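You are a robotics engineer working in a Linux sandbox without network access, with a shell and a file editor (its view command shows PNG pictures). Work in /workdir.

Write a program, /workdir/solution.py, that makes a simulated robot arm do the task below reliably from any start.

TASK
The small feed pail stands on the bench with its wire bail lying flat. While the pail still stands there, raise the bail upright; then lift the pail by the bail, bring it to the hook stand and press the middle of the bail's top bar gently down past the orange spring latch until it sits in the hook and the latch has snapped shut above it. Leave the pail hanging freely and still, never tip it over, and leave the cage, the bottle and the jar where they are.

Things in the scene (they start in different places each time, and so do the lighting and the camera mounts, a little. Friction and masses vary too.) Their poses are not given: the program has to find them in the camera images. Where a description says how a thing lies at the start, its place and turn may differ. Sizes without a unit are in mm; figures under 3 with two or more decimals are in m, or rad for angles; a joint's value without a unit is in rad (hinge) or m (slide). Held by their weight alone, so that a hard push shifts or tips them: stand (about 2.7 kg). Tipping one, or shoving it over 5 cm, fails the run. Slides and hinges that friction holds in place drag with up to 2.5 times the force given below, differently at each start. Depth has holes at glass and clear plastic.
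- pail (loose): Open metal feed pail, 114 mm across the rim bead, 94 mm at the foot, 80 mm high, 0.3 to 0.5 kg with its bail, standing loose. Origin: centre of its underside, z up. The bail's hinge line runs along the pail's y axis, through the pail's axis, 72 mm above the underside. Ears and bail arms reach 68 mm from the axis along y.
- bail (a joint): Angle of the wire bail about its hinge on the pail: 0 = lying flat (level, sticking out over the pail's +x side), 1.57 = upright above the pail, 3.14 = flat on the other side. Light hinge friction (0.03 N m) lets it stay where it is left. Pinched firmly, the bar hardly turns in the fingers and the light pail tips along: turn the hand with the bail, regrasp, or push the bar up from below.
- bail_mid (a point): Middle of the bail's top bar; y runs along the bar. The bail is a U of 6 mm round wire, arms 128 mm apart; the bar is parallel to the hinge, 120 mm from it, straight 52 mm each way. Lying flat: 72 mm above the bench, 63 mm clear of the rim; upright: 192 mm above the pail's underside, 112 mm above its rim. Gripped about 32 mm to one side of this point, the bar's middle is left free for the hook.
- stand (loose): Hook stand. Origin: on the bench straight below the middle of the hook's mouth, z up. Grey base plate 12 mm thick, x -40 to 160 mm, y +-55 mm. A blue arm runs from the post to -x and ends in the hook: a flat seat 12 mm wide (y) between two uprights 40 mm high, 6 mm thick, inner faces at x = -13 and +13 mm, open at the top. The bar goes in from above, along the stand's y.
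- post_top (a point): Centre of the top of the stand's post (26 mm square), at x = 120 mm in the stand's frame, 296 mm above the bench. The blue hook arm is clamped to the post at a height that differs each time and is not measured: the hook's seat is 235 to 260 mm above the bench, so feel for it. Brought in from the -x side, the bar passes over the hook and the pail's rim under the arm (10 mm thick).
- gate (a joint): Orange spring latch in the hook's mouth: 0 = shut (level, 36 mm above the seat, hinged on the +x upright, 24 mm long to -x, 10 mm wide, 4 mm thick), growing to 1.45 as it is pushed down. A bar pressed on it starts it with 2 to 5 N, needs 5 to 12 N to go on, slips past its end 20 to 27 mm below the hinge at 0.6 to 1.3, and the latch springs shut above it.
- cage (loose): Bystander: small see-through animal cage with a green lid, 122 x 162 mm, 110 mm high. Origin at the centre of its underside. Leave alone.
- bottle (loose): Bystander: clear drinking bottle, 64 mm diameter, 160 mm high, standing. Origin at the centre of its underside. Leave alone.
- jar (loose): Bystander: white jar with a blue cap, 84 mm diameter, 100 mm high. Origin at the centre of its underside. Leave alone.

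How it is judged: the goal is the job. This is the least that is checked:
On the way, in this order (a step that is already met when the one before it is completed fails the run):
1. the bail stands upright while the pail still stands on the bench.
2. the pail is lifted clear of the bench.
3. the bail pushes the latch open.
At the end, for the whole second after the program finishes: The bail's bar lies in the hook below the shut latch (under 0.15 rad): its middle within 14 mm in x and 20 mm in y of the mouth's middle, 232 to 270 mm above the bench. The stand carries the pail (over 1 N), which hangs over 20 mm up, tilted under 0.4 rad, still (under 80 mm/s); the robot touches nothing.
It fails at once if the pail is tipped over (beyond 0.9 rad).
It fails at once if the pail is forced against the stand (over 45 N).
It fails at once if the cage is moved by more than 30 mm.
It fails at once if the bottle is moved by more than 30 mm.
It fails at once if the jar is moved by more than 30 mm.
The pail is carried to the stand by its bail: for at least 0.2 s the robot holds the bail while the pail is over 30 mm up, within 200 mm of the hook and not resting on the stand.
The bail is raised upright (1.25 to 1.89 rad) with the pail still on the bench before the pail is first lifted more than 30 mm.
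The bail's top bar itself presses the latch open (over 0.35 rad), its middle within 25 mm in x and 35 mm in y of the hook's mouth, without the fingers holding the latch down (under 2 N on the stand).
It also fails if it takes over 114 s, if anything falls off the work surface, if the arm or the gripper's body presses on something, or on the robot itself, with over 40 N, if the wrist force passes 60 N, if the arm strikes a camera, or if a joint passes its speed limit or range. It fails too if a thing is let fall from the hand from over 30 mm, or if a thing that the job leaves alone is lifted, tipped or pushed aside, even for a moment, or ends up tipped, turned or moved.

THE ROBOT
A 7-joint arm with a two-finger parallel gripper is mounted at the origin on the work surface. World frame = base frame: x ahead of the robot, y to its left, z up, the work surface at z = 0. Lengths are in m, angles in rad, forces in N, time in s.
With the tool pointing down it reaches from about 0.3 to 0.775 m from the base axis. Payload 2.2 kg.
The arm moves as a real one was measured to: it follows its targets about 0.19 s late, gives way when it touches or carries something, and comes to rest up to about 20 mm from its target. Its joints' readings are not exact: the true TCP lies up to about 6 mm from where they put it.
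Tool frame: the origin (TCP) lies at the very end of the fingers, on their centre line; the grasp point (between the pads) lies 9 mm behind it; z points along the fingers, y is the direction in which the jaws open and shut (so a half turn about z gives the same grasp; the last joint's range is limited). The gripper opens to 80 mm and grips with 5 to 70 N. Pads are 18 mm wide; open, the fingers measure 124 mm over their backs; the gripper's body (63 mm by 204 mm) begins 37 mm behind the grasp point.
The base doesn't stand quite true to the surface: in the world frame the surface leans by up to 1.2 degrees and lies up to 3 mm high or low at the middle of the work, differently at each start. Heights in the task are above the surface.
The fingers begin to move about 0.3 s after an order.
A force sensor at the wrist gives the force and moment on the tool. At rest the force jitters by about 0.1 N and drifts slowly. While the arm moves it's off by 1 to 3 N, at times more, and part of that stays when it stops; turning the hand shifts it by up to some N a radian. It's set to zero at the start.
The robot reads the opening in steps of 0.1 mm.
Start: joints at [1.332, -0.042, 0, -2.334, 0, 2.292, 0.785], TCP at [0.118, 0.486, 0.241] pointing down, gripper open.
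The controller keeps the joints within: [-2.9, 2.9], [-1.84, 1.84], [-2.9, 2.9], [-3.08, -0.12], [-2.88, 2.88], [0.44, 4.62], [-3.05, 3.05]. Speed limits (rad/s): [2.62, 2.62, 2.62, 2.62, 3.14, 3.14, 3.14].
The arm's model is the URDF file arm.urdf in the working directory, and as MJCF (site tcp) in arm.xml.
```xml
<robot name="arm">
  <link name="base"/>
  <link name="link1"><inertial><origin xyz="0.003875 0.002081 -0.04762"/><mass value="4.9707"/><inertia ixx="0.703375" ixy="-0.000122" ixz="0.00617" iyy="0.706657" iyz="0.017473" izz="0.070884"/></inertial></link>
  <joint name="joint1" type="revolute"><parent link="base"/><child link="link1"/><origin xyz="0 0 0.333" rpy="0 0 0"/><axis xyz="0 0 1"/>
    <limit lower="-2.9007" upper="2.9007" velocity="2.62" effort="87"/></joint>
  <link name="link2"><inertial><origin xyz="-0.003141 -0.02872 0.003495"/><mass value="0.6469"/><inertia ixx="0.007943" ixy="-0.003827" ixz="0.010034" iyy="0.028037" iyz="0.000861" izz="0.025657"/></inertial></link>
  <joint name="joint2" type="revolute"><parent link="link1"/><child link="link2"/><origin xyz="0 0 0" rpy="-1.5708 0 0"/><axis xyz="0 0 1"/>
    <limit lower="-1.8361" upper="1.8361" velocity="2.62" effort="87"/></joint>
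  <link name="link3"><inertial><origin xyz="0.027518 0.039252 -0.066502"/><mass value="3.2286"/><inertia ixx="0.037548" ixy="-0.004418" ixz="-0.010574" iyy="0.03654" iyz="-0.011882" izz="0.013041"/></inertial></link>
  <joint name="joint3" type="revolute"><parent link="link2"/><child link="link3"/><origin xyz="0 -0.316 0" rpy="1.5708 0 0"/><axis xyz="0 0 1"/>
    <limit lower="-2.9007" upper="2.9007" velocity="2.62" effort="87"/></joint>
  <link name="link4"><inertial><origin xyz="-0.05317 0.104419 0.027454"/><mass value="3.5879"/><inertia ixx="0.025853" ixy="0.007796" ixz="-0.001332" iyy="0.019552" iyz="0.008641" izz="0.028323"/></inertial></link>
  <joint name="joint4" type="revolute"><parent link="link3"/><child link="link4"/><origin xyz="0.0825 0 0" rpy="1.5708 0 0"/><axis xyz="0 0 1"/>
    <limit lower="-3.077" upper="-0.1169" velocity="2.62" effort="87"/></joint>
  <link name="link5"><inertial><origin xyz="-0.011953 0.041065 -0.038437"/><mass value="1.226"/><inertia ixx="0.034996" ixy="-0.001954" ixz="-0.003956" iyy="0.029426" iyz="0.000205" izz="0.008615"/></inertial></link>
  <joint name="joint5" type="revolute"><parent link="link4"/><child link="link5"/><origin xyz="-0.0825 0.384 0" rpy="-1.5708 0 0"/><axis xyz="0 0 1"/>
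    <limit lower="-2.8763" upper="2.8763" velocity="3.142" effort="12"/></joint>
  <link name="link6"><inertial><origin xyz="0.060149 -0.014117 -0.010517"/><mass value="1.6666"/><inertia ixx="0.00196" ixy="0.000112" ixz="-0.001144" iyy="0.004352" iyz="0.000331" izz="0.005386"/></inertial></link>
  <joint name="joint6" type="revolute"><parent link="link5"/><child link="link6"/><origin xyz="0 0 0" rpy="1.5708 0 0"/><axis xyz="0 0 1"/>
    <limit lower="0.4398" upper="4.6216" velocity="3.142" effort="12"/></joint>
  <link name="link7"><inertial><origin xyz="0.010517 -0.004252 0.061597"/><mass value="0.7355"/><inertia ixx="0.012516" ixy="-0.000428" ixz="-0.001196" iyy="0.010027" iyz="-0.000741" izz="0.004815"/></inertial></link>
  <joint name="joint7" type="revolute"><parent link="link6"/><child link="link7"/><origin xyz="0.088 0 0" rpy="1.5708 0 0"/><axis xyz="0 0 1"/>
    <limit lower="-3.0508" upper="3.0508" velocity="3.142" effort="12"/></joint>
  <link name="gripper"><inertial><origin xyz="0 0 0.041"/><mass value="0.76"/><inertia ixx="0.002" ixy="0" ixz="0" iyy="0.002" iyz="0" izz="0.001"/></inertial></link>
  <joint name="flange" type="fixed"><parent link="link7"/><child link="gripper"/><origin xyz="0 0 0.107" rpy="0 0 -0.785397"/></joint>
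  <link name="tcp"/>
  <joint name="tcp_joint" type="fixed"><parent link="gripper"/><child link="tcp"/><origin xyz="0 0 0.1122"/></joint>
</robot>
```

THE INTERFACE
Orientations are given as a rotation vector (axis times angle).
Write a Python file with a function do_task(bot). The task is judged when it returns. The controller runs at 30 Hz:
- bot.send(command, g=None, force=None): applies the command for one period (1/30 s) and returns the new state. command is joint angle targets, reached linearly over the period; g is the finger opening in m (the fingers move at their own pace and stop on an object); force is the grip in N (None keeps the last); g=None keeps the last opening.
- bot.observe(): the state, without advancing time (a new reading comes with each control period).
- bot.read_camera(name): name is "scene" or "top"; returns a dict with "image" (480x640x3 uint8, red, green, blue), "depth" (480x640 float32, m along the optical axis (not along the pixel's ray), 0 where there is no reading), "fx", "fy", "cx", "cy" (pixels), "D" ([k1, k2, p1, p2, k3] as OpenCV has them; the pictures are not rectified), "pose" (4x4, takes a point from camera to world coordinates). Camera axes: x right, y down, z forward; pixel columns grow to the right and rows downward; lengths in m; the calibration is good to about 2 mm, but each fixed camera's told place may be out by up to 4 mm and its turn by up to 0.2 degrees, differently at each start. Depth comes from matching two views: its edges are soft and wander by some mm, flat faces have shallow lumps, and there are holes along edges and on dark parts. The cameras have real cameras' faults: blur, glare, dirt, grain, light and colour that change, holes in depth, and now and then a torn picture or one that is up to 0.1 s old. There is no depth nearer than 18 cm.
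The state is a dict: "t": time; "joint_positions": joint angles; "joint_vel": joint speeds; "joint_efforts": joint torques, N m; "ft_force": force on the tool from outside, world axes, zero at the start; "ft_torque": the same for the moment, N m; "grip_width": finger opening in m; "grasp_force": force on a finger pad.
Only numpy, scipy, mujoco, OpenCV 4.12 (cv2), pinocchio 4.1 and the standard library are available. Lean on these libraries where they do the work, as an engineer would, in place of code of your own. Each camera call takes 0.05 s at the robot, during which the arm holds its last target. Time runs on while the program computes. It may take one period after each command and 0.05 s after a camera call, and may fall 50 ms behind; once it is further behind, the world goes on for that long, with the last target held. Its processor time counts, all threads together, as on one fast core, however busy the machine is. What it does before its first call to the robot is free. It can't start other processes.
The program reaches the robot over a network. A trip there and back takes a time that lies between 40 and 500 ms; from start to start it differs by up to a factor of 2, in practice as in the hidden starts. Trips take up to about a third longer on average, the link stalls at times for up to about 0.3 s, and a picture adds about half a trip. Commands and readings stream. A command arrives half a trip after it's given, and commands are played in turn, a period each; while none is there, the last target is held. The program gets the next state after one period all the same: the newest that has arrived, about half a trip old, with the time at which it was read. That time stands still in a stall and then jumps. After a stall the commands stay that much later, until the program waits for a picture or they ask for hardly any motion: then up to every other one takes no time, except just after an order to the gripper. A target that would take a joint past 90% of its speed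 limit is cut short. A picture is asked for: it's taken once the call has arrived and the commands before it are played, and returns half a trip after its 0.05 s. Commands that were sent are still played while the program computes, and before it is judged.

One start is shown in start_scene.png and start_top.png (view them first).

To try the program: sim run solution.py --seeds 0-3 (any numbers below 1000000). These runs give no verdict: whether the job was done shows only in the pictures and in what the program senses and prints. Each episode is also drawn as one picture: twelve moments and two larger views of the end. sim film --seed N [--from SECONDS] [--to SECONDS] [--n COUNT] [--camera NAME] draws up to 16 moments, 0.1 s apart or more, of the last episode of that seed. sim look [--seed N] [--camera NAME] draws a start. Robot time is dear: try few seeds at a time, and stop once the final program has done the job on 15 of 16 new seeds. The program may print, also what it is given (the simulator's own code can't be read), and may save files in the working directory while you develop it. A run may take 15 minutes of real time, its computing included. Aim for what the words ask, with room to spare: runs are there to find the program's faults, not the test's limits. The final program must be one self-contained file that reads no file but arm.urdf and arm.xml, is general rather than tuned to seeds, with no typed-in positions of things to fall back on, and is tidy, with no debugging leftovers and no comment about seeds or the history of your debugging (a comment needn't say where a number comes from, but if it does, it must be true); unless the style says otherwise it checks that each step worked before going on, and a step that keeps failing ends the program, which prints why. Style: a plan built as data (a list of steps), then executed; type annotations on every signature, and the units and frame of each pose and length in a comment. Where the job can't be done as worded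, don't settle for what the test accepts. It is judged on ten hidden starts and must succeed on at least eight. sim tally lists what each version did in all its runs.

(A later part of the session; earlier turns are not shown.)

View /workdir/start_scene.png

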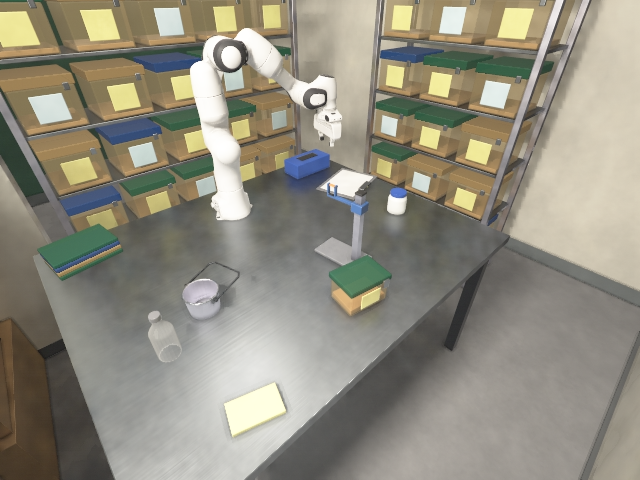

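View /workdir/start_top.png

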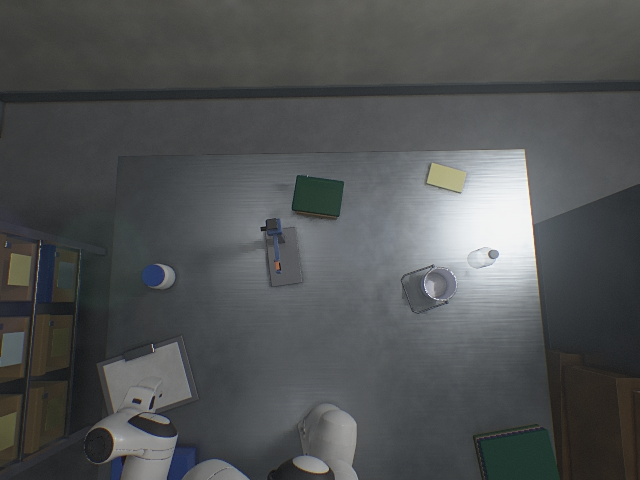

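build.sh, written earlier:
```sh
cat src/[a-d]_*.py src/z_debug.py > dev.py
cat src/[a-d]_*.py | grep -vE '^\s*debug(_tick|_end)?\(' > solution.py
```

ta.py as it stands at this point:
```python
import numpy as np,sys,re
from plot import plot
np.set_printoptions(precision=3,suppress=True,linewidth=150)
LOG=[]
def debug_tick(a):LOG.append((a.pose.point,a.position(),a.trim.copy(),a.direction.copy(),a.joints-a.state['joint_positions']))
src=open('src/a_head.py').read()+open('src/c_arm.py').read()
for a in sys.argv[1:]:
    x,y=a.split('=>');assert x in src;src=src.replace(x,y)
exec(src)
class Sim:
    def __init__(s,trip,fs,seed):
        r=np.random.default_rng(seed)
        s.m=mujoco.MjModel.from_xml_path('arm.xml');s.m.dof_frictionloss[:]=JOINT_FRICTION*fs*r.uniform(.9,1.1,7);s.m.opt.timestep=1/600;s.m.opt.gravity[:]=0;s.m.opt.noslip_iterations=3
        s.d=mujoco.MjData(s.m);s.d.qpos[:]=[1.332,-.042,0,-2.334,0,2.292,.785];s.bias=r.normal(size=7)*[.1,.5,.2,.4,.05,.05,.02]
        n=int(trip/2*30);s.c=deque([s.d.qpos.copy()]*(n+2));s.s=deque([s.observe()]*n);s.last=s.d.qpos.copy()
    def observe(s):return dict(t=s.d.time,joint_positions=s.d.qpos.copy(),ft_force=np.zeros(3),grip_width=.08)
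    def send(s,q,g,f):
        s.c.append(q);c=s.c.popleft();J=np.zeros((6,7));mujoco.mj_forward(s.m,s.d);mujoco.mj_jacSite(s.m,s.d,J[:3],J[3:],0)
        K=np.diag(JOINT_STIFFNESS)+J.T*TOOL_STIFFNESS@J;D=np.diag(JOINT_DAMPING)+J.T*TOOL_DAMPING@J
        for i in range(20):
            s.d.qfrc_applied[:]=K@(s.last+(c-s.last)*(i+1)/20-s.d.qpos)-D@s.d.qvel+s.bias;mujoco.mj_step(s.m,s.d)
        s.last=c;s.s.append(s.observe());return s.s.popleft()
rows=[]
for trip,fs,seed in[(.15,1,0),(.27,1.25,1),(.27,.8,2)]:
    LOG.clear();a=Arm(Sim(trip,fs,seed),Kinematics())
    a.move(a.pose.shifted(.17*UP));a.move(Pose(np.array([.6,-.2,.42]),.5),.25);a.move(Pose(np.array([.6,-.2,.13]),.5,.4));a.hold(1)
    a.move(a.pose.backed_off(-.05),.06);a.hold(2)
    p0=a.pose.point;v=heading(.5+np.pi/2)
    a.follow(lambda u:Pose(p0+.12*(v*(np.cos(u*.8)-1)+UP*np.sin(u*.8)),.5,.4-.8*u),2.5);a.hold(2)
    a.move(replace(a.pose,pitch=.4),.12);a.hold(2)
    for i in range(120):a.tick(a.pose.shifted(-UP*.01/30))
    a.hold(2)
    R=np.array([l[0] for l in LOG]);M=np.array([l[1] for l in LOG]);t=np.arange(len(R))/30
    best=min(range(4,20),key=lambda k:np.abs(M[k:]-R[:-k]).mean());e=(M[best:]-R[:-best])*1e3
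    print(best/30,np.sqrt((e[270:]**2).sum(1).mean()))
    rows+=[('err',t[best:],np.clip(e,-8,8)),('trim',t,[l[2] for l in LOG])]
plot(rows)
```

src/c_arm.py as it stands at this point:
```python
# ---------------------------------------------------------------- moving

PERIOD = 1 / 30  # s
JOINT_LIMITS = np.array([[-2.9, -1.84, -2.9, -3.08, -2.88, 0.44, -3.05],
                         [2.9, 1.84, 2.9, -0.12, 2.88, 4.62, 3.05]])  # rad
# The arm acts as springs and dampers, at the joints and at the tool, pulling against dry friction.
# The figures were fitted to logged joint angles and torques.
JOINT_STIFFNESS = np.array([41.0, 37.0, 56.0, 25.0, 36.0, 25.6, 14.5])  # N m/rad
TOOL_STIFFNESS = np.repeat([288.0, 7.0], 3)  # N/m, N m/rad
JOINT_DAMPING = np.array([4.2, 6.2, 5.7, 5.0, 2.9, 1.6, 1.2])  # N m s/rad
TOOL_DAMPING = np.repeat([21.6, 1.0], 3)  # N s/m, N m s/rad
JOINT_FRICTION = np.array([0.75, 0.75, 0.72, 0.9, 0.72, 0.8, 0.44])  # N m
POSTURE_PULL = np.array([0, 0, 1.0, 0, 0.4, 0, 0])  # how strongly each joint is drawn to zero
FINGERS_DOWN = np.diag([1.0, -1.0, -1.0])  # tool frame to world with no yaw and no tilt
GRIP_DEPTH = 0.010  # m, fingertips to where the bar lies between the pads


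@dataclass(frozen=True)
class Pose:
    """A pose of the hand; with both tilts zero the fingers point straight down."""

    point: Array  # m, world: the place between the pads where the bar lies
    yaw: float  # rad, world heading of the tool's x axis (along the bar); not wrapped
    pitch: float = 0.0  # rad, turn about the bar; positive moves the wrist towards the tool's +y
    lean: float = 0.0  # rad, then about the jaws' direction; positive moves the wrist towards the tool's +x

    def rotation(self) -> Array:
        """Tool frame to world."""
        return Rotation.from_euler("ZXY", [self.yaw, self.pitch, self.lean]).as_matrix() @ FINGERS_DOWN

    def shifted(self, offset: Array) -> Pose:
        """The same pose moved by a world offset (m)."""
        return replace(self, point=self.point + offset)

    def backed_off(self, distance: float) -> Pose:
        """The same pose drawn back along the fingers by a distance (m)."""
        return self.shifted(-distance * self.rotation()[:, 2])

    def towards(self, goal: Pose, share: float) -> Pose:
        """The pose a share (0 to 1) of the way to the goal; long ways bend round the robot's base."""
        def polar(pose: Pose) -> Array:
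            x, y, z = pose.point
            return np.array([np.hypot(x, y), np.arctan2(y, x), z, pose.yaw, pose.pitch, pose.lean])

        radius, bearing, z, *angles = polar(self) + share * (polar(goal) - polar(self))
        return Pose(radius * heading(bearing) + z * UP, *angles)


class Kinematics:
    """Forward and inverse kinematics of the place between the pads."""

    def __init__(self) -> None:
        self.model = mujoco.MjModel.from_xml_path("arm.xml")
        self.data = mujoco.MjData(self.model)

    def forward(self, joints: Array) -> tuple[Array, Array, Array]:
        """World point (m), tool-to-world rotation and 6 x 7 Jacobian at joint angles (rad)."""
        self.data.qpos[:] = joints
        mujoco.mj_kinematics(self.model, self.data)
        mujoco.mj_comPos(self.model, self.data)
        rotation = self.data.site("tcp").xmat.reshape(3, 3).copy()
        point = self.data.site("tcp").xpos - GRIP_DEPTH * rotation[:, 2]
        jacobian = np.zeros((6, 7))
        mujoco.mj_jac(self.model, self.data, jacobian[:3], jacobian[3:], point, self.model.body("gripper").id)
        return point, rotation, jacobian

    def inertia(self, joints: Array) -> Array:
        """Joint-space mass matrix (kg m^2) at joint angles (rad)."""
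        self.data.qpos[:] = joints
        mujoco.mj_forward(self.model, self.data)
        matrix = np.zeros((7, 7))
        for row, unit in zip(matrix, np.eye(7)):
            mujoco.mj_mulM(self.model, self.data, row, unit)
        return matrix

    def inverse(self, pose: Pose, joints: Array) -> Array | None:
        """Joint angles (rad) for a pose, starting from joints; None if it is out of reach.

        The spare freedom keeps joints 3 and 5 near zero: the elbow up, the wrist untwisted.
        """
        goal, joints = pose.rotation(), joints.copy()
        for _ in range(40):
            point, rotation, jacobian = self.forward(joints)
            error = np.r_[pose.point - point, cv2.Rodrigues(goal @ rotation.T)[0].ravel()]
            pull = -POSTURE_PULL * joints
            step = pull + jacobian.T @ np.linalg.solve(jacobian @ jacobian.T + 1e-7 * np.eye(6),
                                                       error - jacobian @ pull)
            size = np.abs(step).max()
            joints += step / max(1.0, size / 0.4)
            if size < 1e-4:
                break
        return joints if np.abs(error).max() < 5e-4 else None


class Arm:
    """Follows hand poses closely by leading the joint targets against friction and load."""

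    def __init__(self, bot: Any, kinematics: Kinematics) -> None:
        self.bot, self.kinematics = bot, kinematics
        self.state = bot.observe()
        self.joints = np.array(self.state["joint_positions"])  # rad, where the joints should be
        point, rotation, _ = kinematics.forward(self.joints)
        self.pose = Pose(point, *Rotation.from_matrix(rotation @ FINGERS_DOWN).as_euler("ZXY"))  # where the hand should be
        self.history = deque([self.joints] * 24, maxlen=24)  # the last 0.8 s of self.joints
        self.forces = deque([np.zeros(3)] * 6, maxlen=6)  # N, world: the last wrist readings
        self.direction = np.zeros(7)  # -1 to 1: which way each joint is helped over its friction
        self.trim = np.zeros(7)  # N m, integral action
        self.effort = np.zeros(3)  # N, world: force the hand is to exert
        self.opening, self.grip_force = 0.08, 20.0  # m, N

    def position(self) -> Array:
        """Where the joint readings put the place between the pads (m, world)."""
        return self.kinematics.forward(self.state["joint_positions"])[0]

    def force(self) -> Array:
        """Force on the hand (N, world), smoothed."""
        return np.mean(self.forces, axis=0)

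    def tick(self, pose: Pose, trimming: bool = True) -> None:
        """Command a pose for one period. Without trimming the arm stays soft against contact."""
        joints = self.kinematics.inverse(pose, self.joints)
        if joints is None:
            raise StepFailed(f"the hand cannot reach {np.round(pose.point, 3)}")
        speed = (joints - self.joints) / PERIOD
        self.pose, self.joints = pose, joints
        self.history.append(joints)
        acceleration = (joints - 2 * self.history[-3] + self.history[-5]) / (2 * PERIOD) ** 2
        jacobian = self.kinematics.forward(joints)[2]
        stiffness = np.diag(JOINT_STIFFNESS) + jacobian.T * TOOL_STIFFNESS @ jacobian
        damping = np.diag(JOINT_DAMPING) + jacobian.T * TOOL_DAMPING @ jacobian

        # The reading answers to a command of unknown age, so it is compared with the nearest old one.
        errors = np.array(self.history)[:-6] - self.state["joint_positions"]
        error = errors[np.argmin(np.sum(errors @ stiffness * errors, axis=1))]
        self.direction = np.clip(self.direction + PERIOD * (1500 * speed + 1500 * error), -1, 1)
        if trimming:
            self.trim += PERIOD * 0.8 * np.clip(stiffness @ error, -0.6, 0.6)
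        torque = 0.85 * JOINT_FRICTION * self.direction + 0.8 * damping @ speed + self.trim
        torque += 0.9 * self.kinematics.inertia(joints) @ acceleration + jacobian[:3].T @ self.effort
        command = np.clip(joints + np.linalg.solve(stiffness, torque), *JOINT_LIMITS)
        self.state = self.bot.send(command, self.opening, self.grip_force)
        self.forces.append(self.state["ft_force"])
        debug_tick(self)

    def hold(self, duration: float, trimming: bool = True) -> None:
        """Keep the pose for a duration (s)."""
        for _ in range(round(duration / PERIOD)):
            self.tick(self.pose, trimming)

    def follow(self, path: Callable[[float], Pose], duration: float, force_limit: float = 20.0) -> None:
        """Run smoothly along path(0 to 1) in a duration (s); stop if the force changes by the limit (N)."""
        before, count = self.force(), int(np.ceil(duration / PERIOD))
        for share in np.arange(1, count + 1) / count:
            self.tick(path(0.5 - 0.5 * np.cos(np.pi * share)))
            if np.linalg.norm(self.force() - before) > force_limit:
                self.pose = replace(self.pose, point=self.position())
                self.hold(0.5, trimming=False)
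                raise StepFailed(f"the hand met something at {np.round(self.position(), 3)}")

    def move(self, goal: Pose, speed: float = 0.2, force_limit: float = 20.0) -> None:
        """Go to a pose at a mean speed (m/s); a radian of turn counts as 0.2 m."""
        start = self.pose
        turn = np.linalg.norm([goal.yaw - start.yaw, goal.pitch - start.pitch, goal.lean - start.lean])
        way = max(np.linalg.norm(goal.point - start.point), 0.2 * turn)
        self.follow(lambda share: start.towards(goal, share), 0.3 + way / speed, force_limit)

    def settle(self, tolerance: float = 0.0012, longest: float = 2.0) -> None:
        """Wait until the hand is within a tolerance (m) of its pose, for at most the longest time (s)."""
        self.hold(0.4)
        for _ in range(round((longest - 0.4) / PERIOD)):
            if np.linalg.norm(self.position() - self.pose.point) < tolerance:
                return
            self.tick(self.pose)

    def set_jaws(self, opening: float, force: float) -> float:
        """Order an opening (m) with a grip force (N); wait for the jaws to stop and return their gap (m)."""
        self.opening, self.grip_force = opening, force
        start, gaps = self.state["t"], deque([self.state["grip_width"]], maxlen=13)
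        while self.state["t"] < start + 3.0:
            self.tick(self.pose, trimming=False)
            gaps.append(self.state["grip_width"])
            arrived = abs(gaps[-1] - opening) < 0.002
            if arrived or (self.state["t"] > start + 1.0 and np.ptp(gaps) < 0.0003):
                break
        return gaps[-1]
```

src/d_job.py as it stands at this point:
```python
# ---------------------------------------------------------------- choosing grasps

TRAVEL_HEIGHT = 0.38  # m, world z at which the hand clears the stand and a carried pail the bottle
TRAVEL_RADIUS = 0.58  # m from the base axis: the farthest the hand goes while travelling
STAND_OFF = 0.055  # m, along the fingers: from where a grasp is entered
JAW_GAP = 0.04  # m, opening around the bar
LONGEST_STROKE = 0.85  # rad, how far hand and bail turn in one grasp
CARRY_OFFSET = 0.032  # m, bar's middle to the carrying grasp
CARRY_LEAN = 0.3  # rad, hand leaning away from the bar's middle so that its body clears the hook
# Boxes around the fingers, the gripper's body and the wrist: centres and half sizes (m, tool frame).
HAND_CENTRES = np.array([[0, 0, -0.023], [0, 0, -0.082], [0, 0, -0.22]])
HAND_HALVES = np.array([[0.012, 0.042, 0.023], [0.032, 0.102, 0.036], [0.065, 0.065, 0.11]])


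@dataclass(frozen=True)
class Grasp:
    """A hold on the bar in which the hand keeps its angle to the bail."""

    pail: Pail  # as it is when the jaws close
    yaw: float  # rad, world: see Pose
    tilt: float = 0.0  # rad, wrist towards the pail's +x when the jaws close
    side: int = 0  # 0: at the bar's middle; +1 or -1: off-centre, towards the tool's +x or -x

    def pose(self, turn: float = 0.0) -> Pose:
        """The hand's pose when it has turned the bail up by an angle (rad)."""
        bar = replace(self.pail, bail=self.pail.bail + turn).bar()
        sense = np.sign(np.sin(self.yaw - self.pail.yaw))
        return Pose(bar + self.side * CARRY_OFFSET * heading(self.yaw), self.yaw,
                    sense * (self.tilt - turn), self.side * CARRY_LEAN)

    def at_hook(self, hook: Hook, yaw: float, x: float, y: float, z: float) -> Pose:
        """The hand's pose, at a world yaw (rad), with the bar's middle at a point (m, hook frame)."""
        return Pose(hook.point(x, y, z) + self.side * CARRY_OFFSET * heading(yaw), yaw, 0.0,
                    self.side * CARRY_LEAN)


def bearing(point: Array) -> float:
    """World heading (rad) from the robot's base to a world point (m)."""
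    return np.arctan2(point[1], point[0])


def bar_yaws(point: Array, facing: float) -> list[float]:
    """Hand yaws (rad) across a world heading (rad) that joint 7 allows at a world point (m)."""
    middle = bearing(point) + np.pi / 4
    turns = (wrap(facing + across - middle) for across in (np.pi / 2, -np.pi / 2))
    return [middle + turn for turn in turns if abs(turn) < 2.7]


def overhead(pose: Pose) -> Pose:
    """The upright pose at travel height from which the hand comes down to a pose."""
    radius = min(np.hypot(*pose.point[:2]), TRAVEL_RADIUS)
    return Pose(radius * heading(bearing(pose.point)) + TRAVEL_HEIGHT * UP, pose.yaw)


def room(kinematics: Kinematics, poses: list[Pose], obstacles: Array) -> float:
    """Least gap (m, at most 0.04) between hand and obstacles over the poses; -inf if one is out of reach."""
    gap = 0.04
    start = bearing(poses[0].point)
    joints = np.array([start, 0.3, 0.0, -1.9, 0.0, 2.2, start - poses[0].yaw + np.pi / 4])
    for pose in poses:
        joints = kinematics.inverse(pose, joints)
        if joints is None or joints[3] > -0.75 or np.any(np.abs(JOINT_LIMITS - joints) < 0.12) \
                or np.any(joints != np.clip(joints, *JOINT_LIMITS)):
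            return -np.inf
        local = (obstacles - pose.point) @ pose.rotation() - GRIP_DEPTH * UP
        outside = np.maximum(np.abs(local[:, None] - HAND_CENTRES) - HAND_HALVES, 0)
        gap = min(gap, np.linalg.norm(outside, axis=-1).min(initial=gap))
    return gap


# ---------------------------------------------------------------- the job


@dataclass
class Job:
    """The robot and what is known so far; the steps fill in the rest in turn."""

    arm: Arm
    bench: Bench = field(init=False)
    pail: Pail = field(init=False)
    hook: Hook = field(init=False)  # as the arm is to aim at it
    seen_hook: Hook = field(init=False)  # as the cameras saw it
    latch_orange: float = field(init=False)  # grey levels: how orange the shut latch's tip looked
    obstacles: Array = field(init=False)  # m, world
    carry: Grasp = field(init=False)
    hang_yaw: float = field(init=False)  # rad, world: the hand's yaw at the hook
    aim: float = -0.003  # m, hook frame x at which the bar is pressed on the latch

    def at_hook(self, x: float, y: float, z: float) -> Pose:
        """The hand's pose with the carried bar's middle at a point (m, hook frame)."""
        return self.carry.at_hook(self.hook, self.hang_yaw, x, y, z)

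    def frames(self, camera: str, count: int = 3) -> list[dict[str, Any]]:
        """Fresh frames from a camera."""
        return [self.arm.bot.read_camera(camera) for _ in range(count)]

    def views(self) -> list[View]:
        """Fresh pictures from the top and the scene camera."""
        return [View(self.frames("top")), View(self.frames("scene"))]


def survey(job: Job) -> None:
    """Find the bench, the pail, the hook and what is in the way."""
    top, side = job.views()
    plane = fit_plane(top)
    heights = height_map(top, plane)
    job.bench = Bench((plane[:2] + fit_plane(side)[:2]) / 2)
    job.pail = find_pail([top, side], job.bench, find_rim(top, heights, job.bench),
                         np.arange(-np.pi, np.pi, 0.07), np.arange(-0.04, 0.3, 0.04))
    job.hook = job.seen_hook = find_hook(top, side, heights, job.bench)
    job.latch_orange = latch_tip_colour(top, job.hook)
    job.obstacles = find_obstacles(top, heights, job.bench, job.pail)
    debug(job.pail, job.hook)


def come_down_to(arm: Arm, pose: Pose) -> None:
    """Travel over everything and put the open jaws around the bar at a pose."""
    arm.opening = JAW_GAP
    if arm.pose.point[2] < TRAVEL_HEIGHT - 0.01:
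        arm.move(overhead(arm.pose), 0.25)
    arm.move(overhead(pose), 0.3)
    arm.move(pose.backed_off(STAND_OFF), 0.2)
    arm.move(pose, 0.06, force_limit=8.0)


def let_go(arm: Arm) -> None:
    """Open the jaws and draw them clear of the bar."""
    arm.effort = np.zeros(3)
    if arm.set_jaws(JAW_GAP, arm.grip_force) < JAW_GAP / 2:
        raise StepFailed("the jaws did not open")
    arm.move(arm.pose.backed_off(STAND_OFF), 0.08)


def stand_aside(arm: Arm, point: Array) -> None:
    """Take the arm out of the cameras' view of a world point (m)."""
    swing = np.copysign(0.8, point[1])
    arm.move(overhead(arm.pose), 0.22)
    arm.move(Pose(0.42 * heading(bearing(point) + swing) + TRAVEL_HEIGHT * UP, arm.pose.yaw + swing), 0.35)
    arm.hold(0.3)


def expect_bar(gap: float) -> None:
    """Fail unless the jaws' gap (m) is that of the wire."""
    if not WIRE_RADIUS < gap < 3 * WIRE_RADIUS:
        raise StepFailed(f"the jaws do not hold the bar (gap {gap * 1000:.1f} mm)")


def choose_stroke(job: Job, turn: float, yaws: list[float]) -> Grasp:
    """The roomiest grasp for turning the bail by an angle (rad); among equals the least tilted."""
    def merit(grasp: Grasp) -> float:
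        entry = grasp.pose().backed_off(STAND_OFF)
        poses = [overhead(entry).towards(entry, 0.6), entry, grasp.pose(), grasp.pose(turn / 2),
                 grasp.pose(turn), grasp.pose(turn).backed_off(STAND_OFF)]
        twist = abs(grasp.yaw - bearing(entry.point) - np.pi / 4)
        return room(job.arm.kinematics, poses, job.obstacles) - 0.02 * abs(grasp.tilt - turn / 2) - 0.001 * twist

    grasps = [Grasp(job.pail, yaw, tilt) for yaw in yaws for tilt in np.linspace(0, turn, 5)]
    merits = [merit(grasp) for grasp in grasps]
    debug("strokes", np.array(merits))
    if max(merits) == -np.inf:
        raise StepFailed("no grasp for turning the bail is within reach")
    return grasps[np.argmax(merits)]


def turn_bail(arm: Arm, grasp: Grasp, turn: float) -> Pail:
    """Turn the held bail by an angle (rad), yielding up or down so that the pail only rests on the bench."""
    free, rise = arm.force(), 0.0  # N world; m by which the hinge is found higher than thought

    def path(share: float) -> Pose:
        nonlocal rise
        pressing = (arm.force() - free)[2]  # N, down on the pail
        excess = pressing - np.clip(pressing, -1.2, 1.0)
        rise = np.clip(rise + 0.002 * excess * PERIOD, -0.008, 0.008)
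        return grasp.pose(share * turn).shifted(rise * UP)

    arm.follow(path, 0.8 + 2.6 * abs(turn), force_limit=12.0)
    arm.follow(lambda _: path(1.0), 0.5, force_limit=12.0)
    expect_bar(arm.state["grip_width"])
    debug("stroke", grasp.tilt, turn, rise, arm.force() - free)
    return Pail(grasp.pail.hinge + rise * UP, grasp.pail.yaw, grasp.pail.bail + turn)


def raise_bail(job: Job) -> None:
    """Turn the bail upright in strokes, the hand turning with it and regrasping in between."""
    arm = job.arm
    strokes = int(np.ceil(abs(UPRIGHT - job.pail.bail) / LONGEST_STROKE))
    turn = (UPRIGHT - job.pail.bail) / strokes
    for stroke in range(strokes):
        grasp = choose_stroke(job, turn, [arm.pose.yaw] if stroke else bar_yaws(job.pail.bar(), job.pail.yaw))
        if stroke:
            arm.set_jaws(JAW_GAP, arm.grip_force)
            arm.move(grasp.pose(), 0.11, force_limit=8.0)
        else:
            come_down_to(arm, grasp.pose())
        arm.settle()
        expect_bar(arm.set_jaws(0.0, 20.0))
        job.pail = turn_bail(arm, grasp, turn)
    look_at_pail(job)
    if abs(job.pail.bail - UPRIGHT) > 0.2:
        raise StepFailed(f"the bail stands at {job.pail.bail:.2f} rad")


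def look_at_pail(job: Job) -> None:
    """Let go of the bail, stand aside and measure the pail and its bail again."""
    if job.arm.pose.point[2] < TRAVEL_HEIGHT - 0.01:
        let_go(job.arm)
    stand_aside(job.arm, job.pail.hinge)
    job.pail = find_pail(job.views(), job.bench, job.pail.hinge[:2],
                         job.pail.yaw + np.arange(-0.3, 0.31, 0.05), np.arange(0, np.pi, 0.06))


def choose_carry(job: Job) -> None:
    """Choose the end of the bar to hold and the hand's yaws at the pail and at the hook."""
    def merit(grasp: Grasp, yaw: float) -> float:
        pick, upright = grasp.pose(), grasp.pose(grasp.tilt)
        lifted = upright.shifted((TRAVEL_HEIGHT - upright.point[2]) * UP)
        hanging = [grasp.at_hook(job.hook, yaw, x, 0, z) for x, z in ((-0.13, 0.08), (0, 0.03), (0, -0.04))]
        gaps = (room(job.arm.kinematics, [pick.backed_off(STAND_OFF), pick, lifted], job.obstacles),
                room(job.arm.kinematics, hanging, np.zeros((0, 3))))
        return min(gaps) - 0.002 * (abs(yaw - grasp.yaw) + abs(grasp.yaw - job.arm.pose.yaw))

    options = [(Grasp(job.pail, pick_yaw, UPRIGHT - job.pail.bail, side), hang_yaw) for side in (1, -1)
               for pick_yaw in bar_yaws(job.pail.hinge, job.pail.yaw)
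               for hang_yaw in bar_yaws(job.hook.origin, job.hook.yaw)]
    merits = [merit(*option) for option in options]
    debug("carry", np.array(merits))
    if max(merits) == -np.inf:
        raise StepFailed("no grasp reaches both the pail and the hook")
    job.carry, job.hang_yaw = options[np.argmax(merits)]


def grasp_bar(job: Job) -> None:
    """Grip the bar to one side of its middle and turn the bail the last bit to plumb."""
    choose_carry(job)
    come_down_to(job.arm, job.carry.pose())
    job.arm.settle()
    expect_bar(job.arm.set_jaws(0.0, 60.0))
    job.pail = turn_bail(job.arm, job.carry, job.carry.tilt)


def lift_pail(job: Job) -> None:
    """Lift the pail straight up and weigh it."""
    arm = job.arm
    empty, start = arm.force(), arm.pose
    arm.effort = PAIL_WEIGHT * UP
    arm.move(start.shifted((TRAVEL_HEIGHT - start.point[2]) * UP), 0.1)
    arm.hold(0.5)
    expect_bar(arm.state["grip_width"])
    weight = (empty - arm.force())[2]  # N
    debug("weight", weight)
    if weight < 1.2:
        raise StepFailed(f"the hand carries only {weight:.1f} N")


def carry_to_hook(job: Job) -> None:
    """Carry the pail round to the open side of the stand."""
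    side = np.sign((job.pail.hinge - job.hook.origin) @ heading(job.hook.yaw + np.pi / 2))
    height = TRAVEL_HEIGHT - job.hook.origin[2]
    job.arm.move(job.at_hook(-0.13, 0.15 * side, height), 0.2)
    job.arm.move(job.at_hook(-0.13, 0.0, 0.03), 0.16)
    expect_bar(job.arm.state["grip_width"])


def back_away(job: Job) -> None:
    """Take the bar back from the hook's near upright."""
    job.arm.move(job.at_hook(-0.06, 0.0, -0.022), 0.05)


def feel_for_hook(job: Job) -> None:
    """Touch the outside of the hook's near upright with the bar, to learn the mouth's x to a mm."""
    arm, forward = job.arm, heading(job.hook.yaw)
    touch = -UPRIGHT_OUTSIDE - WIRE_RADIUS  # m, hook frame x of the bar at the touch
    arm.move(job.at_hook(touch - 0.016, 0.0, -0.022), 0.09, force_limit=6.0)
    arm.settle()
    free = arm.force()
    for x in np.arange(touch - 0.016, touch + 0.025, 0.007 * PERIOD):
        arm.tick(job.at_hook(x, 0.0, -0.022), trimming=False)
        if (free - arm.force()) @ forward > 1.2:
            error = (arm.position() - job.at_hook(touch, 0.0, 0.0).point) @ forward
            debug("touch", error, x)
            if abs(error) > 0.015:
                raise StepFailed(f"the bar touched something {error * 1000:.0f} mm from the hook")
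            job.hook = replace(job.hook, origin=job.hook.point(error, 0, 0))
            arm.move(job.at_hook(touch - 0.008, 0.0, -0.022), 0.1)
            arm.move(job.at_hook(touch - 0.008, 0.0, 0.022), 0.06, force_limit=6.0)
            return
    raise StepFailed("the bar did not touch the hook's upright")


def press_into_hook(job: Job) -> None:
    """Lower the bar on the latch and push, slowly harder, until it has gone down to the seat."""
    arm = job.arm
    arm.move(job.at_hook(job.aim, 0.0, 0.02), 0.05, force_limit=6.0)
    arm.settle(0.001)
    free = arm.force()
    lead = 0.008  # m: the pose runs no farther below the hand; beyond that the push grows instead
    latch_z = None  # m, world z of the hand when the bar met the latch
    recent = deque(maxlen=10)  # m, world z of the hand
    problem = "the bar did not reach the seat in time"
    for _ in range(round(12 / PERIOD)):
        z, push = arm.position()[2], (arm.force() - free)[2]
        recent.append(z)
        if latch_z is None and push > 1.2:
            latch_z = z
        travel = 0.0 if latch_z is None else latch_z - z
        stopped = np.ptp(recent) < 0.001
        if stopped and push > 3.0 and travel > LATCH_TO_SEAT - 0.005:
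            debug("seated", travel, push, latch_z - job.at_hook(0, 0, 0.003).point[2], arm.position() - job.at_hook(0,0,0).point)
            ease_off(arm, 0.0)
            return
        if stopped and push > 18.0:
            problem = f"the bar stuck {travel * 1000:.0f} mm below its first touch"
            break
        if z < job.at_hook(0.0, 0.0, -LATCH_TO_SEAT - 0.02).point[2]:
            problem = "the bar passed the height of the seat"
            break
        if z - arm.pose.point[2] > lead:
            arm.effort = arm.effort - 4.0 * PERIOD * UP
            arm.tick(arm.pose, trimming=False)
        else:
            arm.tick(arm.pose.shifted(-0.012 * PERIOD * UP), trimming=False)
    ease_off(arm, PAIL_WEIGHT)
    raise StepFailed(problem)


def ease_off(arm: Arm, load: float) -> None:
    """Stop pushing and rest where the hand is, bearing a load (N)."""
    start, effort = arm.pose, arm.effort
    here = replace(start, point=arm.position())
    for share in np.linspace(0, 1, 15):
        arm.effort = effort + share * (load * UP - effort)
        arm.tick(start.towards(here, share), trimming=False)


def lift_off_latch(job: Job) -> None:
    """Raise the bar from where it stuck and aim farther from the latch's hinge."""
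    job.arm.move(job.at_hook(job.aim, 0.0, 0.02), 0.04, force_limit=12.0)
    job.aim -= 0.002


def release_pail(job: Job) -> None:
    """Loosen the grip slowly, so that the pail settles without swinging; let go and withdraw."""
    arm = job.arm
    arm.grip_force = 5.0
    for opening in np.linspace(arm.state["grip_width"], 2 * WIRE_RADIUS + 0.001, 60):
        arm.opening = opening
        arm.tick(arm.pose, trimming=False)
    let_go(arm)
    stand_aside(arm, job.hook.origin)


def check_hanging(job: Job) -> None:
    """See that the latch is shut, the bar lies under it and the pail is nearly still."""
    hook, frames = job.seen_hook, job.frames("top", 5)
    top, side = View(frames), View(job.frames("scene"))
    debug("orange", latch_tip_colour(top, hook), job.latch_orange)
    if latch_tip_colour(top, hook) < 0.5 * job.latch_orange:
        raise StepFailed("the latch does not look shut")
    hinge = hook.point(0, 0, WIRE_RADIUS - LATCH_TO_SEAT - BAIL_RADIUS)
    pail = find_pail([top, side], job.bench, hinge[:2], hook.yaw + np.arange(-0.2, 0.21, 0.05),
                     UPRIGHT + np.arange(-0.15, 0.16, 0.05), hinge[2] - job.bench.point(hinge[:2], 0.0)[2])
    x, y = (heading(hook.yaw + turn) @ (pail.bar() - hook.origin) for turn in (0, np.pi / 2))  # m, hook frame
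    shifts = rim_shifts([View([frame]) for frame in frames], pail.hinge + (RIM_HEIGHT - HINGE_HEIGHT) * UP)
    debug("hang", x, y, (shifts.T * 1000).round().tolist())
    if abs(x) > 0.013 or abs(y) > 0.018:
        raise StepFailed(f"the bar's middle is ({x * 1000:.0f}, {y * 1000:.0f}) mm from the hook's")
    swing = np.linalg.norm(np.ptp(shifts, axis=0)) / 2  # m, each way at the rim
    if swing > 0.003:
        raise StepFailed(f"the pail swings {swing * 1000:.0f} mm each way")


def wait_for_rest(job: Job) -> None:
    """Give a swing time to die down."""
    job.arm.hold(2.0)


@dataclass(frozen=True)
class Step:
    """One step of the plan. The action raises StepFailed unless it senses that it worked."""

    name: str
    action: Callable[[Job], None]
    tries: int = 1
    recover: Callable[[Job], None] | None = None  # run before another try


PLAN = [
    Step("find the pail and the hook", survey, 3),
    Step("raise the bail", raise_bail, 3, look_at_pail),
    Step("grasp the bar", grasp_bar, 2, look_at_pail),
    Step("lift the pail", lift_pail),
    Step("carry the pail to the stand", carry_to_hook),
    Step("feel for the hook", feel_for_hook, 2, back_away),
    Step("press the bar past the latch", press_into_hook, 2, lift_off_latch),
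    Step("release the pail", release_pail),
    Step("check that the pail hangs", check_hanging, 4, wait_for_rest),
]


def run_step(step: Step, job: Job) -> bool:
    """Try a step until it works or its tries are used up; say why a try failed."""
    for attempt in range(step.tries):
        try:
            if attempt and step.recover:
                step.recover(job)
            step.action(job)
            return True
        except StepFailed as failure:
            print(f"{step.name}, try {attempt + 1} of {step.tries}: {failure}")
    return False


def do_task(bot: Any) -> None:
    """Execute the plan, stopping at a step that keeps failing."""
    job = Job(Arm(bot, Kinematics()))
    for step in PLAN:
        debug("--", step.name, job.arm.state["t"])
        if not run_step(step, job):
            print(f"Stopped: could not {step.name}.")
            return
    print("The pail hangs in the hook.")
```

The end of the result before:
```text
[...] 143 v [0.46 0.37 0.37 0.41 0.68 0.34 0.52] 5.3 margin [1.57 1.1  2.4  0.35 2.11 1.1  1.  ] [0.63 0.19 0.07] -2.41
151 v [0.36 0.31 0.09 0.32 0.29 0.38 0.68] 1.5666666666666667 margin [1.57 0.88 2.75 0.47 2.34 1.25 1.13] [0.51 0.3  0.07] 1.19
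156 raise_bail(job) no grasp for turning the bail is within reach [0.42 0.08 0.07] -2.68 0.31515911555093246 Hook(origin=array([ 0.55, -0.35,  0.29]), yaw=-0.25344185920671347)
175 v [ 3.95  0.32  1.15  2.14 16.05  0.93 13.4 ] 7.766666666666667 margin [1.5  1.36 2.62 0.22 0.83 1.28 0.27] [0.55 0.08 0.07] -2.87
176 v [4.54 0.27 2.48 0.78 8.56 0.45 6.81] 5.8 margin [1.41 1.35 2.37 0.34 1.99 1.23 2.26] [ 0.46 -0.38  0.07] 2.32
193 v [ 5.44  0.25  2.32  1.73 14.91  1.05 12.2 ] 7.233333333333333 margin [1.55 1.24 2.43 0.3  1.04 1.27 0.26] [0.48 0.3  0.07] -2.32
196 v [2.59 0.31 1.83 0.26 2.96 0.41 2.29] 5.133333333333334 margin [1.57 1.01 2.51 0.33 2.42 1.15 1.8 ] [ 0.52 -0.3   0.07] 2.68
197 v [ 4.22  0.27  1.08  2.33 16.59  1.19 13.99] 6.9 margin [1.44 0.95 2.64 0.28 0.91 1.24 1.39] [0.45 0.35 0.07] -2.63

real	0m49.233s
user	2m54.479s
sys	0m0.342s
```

```bash
cd /workdir; python - <<'E'
s=open('src/c_arm.py').read()
a=s.index('        The spare freedom');b=s.index('\n\nclass Arm')
s=s[:a]+'''        As the arm moves, its spare freedom lets joints 3 and 5 drift back to zero.
        """
        goal, joints = pose.rotation(), joints.copy()
        for _ in range(40):
            point, rotation, jacobian = self.forward(joints)
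            error = np.r_[pose.point - point, cv2.Rodrigues(goal @ rotation.T)[0].ravel()]
            if np.abs(error).max() < 2e-5:
                return joints
            inverse = jacobian.T @ np.linalg.inv(jacobian @ jacobian.T + 1e-6 * np.eye(6))
            step = inverse @ error
            step /= max(1.0, np.abs(step).max() / 0.3)
            pull = -POSTURE_PULL * joints * np.abs(step).max()
            joints += step + pull - inverse @ jacobian @ pull
        return None
'''+s[b:]
s=s.replace("np.array([0, 0, 1.0, 0, 0.4, 0, 0])  # how strongly each joint is drawn to zero","np.array([0, 0, 2.0, 0, 1.0, 0, 0])  # per rad of motion: how fast a joint is drawn to zero")
s=s.replace("counts as 0.2 m","counts as 0.28 m").replace("0.2 * turn","0.28 * turn")
open('src/c_arm.py','w').write(s)
s=open('src/d_job.py').read()
s=s.replace("arm.move(grasp.pose(), 0.11,","arm.move(grasp.pose(), 0.14,")
open('src/d_job.py','w').write(s)
E
time (for i in 0 1 2 3; do OMP_NUM_THREADS=1 python mc.py $((i*75)) $((i*75+75)) > mc$i.txt & done; wait); cat mc?.txt
```

```text
9 v [0.23 0.44 0.16 0.63 0.35 0.27 0.32] 42.2 margin [1.57 1.   2.33 0.57 2.05 0.96 1.93] [ 0.49 -0.26  0.07] 1.74
10 v [0.25 0.25 0.23 0.24 0.81 0.38 0.68] 3.566666666666667 margin [1.57 1.08 2.47 0.36 1.34 1.27 0.49] [0.47 0.34 0.07] -2.2
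60 raise_bail(job) no grasp for turning the bail is within reach [ 0.43 -0.07  0.07] 3.08 0.3139250624334931 Hook(origin=array([0.51, 0.36, 0.3 ]), yaw=-0.09607095093319246)
73 v [0.62 0.26 0.46 0.27 0.92 0.4  0.8 ] 3.8 margin [1.57 0.8  2.45 0.19 1.03 1.32 1.35] [0.49 0.14 0.07] 3.05
75 v [0.22 0.26 0.15 0.27 0.28 0.38 0.64] 1.6 margin [1.57 1.08 2.48 0.59 2.33 1.4  1.17] [0.46 0.28 0.07] 1.16
88 v [0.25 0.31 0.19 0.36 0.38 0.38 0.65] 1.6333333333333333 margin [1.57 0.77 2.48 0.35 2.18 1.31 0.88] [0.59 0.29 0.07] 1.19
97 v [0.27 0.25 0.41 0.24 1.12 0.41 0.93] 4.866666666666666 margin [1.57 1.39 2.35 0.32 1.14 1.26 0.34] [ 0.52 -0.23  0.07] 3.01
142 v [0.97 0.31 0.79 0.25 0.79 0.43 0.63] 5.0 margin [1.09 0.8  0.46 0.17 1.98 1.1  1.17] [ 0.45 -0.28  0.07] 2.89
151 v [0.24 0.31 0.15 0.32 0.28 0.38 0.64] 1.6333333333333333 margin [1.57 0.88 2.51 0.48 2.37 1.25 1.15] [0.51 0.3  0.07] 1.19
156 raise_bail(job) no grasp for turning the bail is within reach [0.42 0.08 0.07] -2.68 0.31515911555093246 Hook(origin=array([ 0.55, -0.35,  0.29]), yaw=-0.25344185920671347)
164 v [0.25 0.23 0.15 0.22 0.6  0.32 0.53] 4.0 margin [1.57 1.4  2.58 0.38 1.52 1.22 0.63] [0.51 0.18 0.07] -2.13
175 v [1.58 0.35 1.21 0.43 2.67 0.44 2.17] 4.233333333333333 margin [1.57 1.35 2.32 0.21 0.83 1.28 0.27] [0.55 0.08 0.07] -2.87
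193 v [0.3  0.26 0.34 0.25 1.21 0.41 1.01] 3.6666666666666665 margin [1.57 1.23 2.5  0.3  1.04 1.27 0.26] [0.48 0.3  0.07] -2.32
196 v [0.69 0.31 0.85 0.26 0.93 0.42 0.75] 5.033333333333333 margin [1.57 0.98 2.31 0.36 1.97 1.17 1.39] [ 0.52 -0.3   0.07] 2.68
197 v [0.52 0.26 0.33 0.26 1.42 0.42 1.19] 3.4 margin [1.57 0.91 2.41 0.28 0.87 1.24 1.47] [0.45 0.35 0.07] -2.63
205 v [0.25 0.24 0.16 0.22 0.52 0.33 0.67] 1.6333333333333333 margin [1.57 1.12 2.49 0.35 1.63 1.31 0.41] [0.47 0.34 0.07] -1.95
214 v [0.36 0.36 0.28 0.42 0.62 0.37 0.55] 8.1 margin [1.57 1.16 2.39 0.27 1.3  1.19 1.79] [ 0.52 -0.07  0.07] 2.53
218 v [0.51 0.22 0.36 0.24 0.71 0.39 0.6 ] 4.133333333333334 margin [1.57 1.29 2.19 0.17 1.3  1.42 0.2 ] [0.48 0.12 0.07] -2.38
224 v [0.68 0.23 0.39 0.25 1.27 0.42 1.02] 3.7666666666666666 margin [1.57 1.38 2.47 0.22 1.1  1.32 0.47] [0.48 0.26 0.07] -2.45
236 v [0.23 0.32 0.14 0.35 0.26 0.32 0.6 ] 1.7333333333333334 margin [1.57 0.81 2.52 0.61 2.4  1.22 1.  ] [0.5  0.37 0.07] 1.47
245 v [0.25 0.23 0.17 0.23 0.72 0.35 0.61] 4.2 margin [1.57 1.39 2.5  0.33 1.43 1.37 0.27] [0.53 0.09 0.07] -2.43
246 v [0.23 0.29 0.15 0.27 0.27 0.34 0.62] 1.7 margin [1.57 0.95 2.52 0.57 2.37 1.33 1.01] [0.5  0.32 0.07] 1.38
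264 v [0.28 0.22 0.22 0.23 0.7  0.35 0.59] 4.766666666666667 margin [1.57 1.24 2.39 0.38 1.48 1.34 0.36] [ 0.53 -0.17  0.07] -2.93
277 v [0.31 0.23 0.15 0.25 0.67 0.34 0.57] 4.8 margin [1.57 1.33 2.44 0.32 1.51 1.24 0.49] [ 0.48 -0.2   0.07] -2.89
282 v [0.22 0.27 0.15 0.27 0.33 0.36 0.62] 1.6666666666666667 margin [1.57 1.02 2.54 0.55 2.25 1.39 0.97] [0.46 0.3  0.07] 1.32
283 v [0.33 0.24 0.26 0.24 1.03 0.4  0.84] 4.833333333333333 margin [1.57 1.38 2.34 0.26 1.27 1.35 0.32] [ 0.5  -0.21  0.07] -3.14
295 v [0.48 0.27 0.7  0.25 1.43 0.42 1.15] 5.166666666666667 margin [1.57 1.27 2.24 0.31 0.98 1.23 0.39] [ 0.44 -0.39  0.07] 2.54

real	0m50.281s
user	3m15.117s
sys	0m0.356s
```

```bash
cd /workdir; python - <<'E'
s=open('src/c_arm.py').read()
s=s.replace('''        before, count = self.force(), int(np.ceil(duration / PERIOD))
        for share in np.arange(1, count + 1) / count:
            self.tick(path(0.5 - 0.5 * np.cos(np.pi * share)))
''','''        before, share, pace = self.force(), 0.0, 1.0
        while share < 1.0:
            share = min(1.0, share + pace * PERIOD / duration)
            self.tick(path(0.5 - 0.5 * np.cos(np.pi * share)))
            fastest = np.abs(self.history[-1] - self.history[-2]).max() / PERIOD  # rad/s
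            pace = min(1.0, pace * JOINT_SPEED / max(fastest, JOINT_SPEED / 1.1))
''')
s=s.replace("# The arm acts as","JOINT_SPEED = 1.3  # rad/s above which a path is slowed down\n# The arm acts as")
open('src/c_arm.py','w').write(s)
s=open('src/d_job.py').read()
a=s.index('def room(');b=s.index('# ---------------------------------------------------------------- the job')
s=s[:a]+'''def room(kinematics: Kinematics, poses: list[Pose], obstacles: Array) -> float:
    """How roomy a run of poses is, or -inf if one is out of reach.

    It is the least gap (m, at most 0.04) between hand and obstacles, less a charge
    for nearing the singularity where the fingers line up with the forearm.
    """
    gap, charge = 0.04, 0.0
    start = bearing(poses[0].point)
    joints = np.array([start, 0.3, 0.0, -1.9, 0.0, 2.2, start - poses[0].yaw + np.pi / 4])
    for pose in poses:
        joints = kinematics.inverse(pose, joints)
        if joints is None:
            return -np.inf
        near_limit = min(np.min(joints - JOINT_LIMITS[0]), np.min(JOINT_LIMITS[1] - joints)) < 0.1
        elbow_straight = joints[3] > -0.75
        if near_limit or elbow_straight:
            return -np.inf
        local = (obstacles - pose.point) @ pose.rotation() - GRIP_DEPTH * UP
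        outside = np.maximum(np.abs(local[:, None] - HAND_CENTRES) - HAND_HALVES, 0)
        gap = np.linalg.norm(outside, axis=-1).min(initial=gap)
        charge = max(charge, 0.04 * (joints[5] - 2.7))
    return gap - charge


'''+s[b:]
open('src/d_job.py','w').write(s)
E
(for i in 0 1 2 3; do OMP_NUM_THREADS=1 python mc.py $((i*75)) $((i*75+75)) > mc$i.txt & done; wait); cat mc?.txt; sh build.sh; sim run dev.py --seeds 1,2,4,5 | grep -vE "rim|latch \[|arm |^ *Pail"
```

```text
60 raise_bail(job) no grasp for turning the bail is within reach [ 0.43 -0.07  0.07] 3.08 0.3139250624334931 Hook(origin=array([0.51, 0.36, 0.3 ]), yaw=-0.09607095093319246)
156 raise_bail(job) no grasp for turning the bail is within reach [0.42 0.08 0.07] -2.68 0.31515911555093246 Hook(origin=array([ 0.55, -0.35,  0.29]), yaw=-0.25344185920671347)
seed 1: ran (65.65 s, 0.96 s of it while the program computed)
  peaks (forces smoothed over 0.04 s; joint_speed as a share of its limit): {'wrist_N': 5.19, 'joint_speed': 0.31}
  printed:
    -- find the pail and the hook 0.0
    pail fit [0.5088 0.1219 0.5132 0.1125 1.6881 0.0438] 0.5263 0.3572
    -- raise the bail 0.0
    strokes [  -inf 0.0342 0.038  0.0342 0.0304 0.0312 0.035  0.0388 0.035  0.0312]
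    stroke 0.3818 0.7635 -0.001 [ 0.4109 -1.2867 -1.8529]
    strokes [0.0313 0.0351 0.0389 0.0351 0.0312]
    stroke 0.3818 0.7635 0.0005 [0.684  0.053  0.4788]
    pail fit [0.5122 0.1376 0.5046 0.1273 1.7013 1.622 ] 0.4921 0.4114
    -- grasp the bar 24.5917
    carry [0.0239 0.0176 0.0356 0.0349 0.0318 0.0255 0.0277 0.027 ]
    stroke -0.0512 -0.0512 -0.0005 [ 1.0703 -0.0796 -1.1892]
    -- lift the pail 33.3
    weight 3.9374
    -- carry the pail to the stand 36.0
    -- feel for the hook 39.6333
    touch 0.0079 -0.0107
    -- press the bar past the latch 47.6333
    seated 0.0386 3.0867 0.0082 [-0.0057  0.0013 -0.0274]
    -- release the pail 55.2667
    -- check that the pail hangs 61.7
    orange 66.8772 69.3714
    pail fit [ 0.5756 -0.1471  0.5721 -0.1474 -0.0418  1.6998] 0.4832 0.408
    hang -0.0051 0.0053 [[0.0, 0.0, 2.0, 1.0, 0.0], [0.0, 1.0, 0.0, 0.0, 0.0]]
    The pail hangs in the hook.
    log 0.38663
seed 2: ran (72.38 s, 1.02 s of it while the program computed)
  peaks (forces smoothed over 0.04 s; joint_speed as a share of its limit): {'wrist_N': 5.1, 'joint_speed': 0.36}
  printed:
    -- find the pail and the hook 0.0
    pail fit [ 0.595  -0.38    0.5915 -0.3786  2.7265  0.0797] 0.5866 0.4303
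    -- raise the bail 0.0
    strokes [   -inf  0.0273  0.0198  0.0039 -0.0121    -inf  0.0285  0.0209  0.0051 -0.0109]
    stroke 0.1864 0.7455 -0.0011 [ 0.462   0.1587 -1.4459]
    strokes [   -inf    -inf    -inf  0.0149 -0.0025]
    stroke 0.5591 0.7455 -0.0018 [-0.1437 -0.1018 -1.2745]
    pail fit [ 0.5978 -0.3761  0.5943 -0.3759  2.7286  1.5637] 0.5258 0.5184
    -- grasp the bar 28.5833
    carry [0.0289 0.0383 0.0289 0.0383]
    stroke 0.0071 0.0071 0.0 [-0.1677  0.2425  0.2623]
    -- lift the pail 37.975
    weight 4.6347
    -- carry the pail to the stand 40.7417
    -- feel for the hook 45.8417
    touch 0.0013 -0.0163
    -- press the bar past the latch 52.7083
    seated 0.0385 3.1393 -0.0038 [-0.0045  0.0008 -0.0393]
    -- release the pail 61.6333
    -- check that the pail hangs 67.9417
    orange 52.7193 51.027
    pail fit [ 0.4266  0.3264  0.4097  0.3364 -0.3666  1.5396] 0.6305 0.2159
    hang -0.0093 0.0002 [[0.0, -1.0, 0.0, -1.0, -1.0], [0.0, -4.0, -1.0, -3.0, -3.0]]
    The pail hangs in the hook.
    log 0.36748
seed 4: ran (73.5 s, 0.89 s of it while the program computed)
  peaks (forces smoothed over 0.04 s; joint_speed as a share of its limit): {'wrist_N': 5.46, 'joint_speed': 0.31}
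  printed:
    -- find the pail and the hook 0.0
    pail fit [ 0.5661 -0.2601  0.5601 -0.2549  1.8076  0.1423] 0.612 0.4107
    -- raise the bail 0.0
    strokes [0.0326 0.0356 0.0384 0.0361 0.0325]
    stroke 0.3571 0.7143 -0.0001 [ 0.1091 -0.6626 -1.1407]
    strokes [0.0326 0.0362 0.0397 0.0362 0.0326]
    stroke 0.3571 0.7143 0.0 [-0.3859 -0.0631 -0.1326]
    pail fit [ 0.5679 -0.2567  0.5611 -0.252   1.8132  1.5355] 0.5084 0.5525
    -- grasp the bar 26.725
    carry [0.0363 0.0363]
    stroke 0.0353 0.0353 -0.0002 [ 0.327   0.2768 -1.432 ]
    -- lift the pail 38.2083
    weight 2.0511
    -- carry the pail to the stand 40.9083
    -- feel for the hook 44.5083
    touch 0.0079 -0.0074
    -- press the bar past the latch 52.8417
    seated 0.0385 3.0502 -0.0081 [-0.0053  0.0009 -0.0437]
    -- release the pail 62.0083
    -- check that the pail hangs 68.3417
    orange 82.5399 78.4727
    pail fit [ 0.5296  0.1637  0.5266  0.1544 -0.2687  1.6393] 0.527 0.3987
    hang -0.0052 0.0087 [[0.0, 0.0, 0.0, 0.0, -1.0], [0.0, -1.0, -1.0, 0.0, -2.0]]
    The pail hangs in the hook.
    log 0.38043
seed 5: ran (67.24 s, 0.91 s of it while the program computed)
  peaks (forces smoothed over 0.04 s; joint_speed as a share of its limit): {'wrist_N': 5.58, 'joint_speed': 0.43}
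  printed:
    -- find the pail and the hook 0.0
    pail fit [0.6331 0.2588 0.6366 0.2542 2.8314 0.0659] 0.4944 0.362
    -- raise the bail 0.0
    strokes [0.0324 0.035  0.0344 0.0312 0.0311]
    stroke 0.1881 0.7524 0.0 [ 0.7038 -0.3741 -0.7307]
    strokes [  -inf   -inf 0.04   0.0352 0.0324]
    stroke 0.3762 0.7524 -0.0018 [ 0.7581  0.0112 -1.6049]
    pail fit [0.6343 0.2691 0.6332 0.264  2.8265 1.5516] 0.3638 0.4718
    -- grasp the bar 25.2583
    carry [  -inf   -inf 0.0383 0.032 ]
    stroke 0.0192 0.0192 0.0 [-0.2941  0.1042  0.4173]
    -- lift the pail 34.1
    weight 3.6296
    -- carry the pail to the stand 36.7667
    -- feel for the hook 40.4667
    touch 0.0051 -0.0128
    -- press the bar past the latch 48.3333
    seated 0.0383 3.1011 0.0006 [-0.005   0.0019 -0.0347]
    -- release the pail 56.9917
    -- check that the pail hangs 63.3667
    orange 66.9785 67.3321
    pail fit [ 0.4959 -0.2641  0.4972 -0.2678 -0.3675  1.5569] 0.508 0.5469
    hang -0.0041 0.0042 [[0.0, 0.0, 0.0, 0.0, 0.0], [0.0, 0.0, 0.0, 0.0, 0.0]]
    The pail hangs in the hook.
    log 0.37230
seed 1 drawn, picture: /workdir/pics/film_17_1.png
seed 2 drawn, picture: /workdir/pics/film_17_2.png
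seed 4 drawn, picture: /workdir/pics/film_17_4.png
seed 5 drawn, picture: /workdir/pics/film_17_5.png
4 run
```

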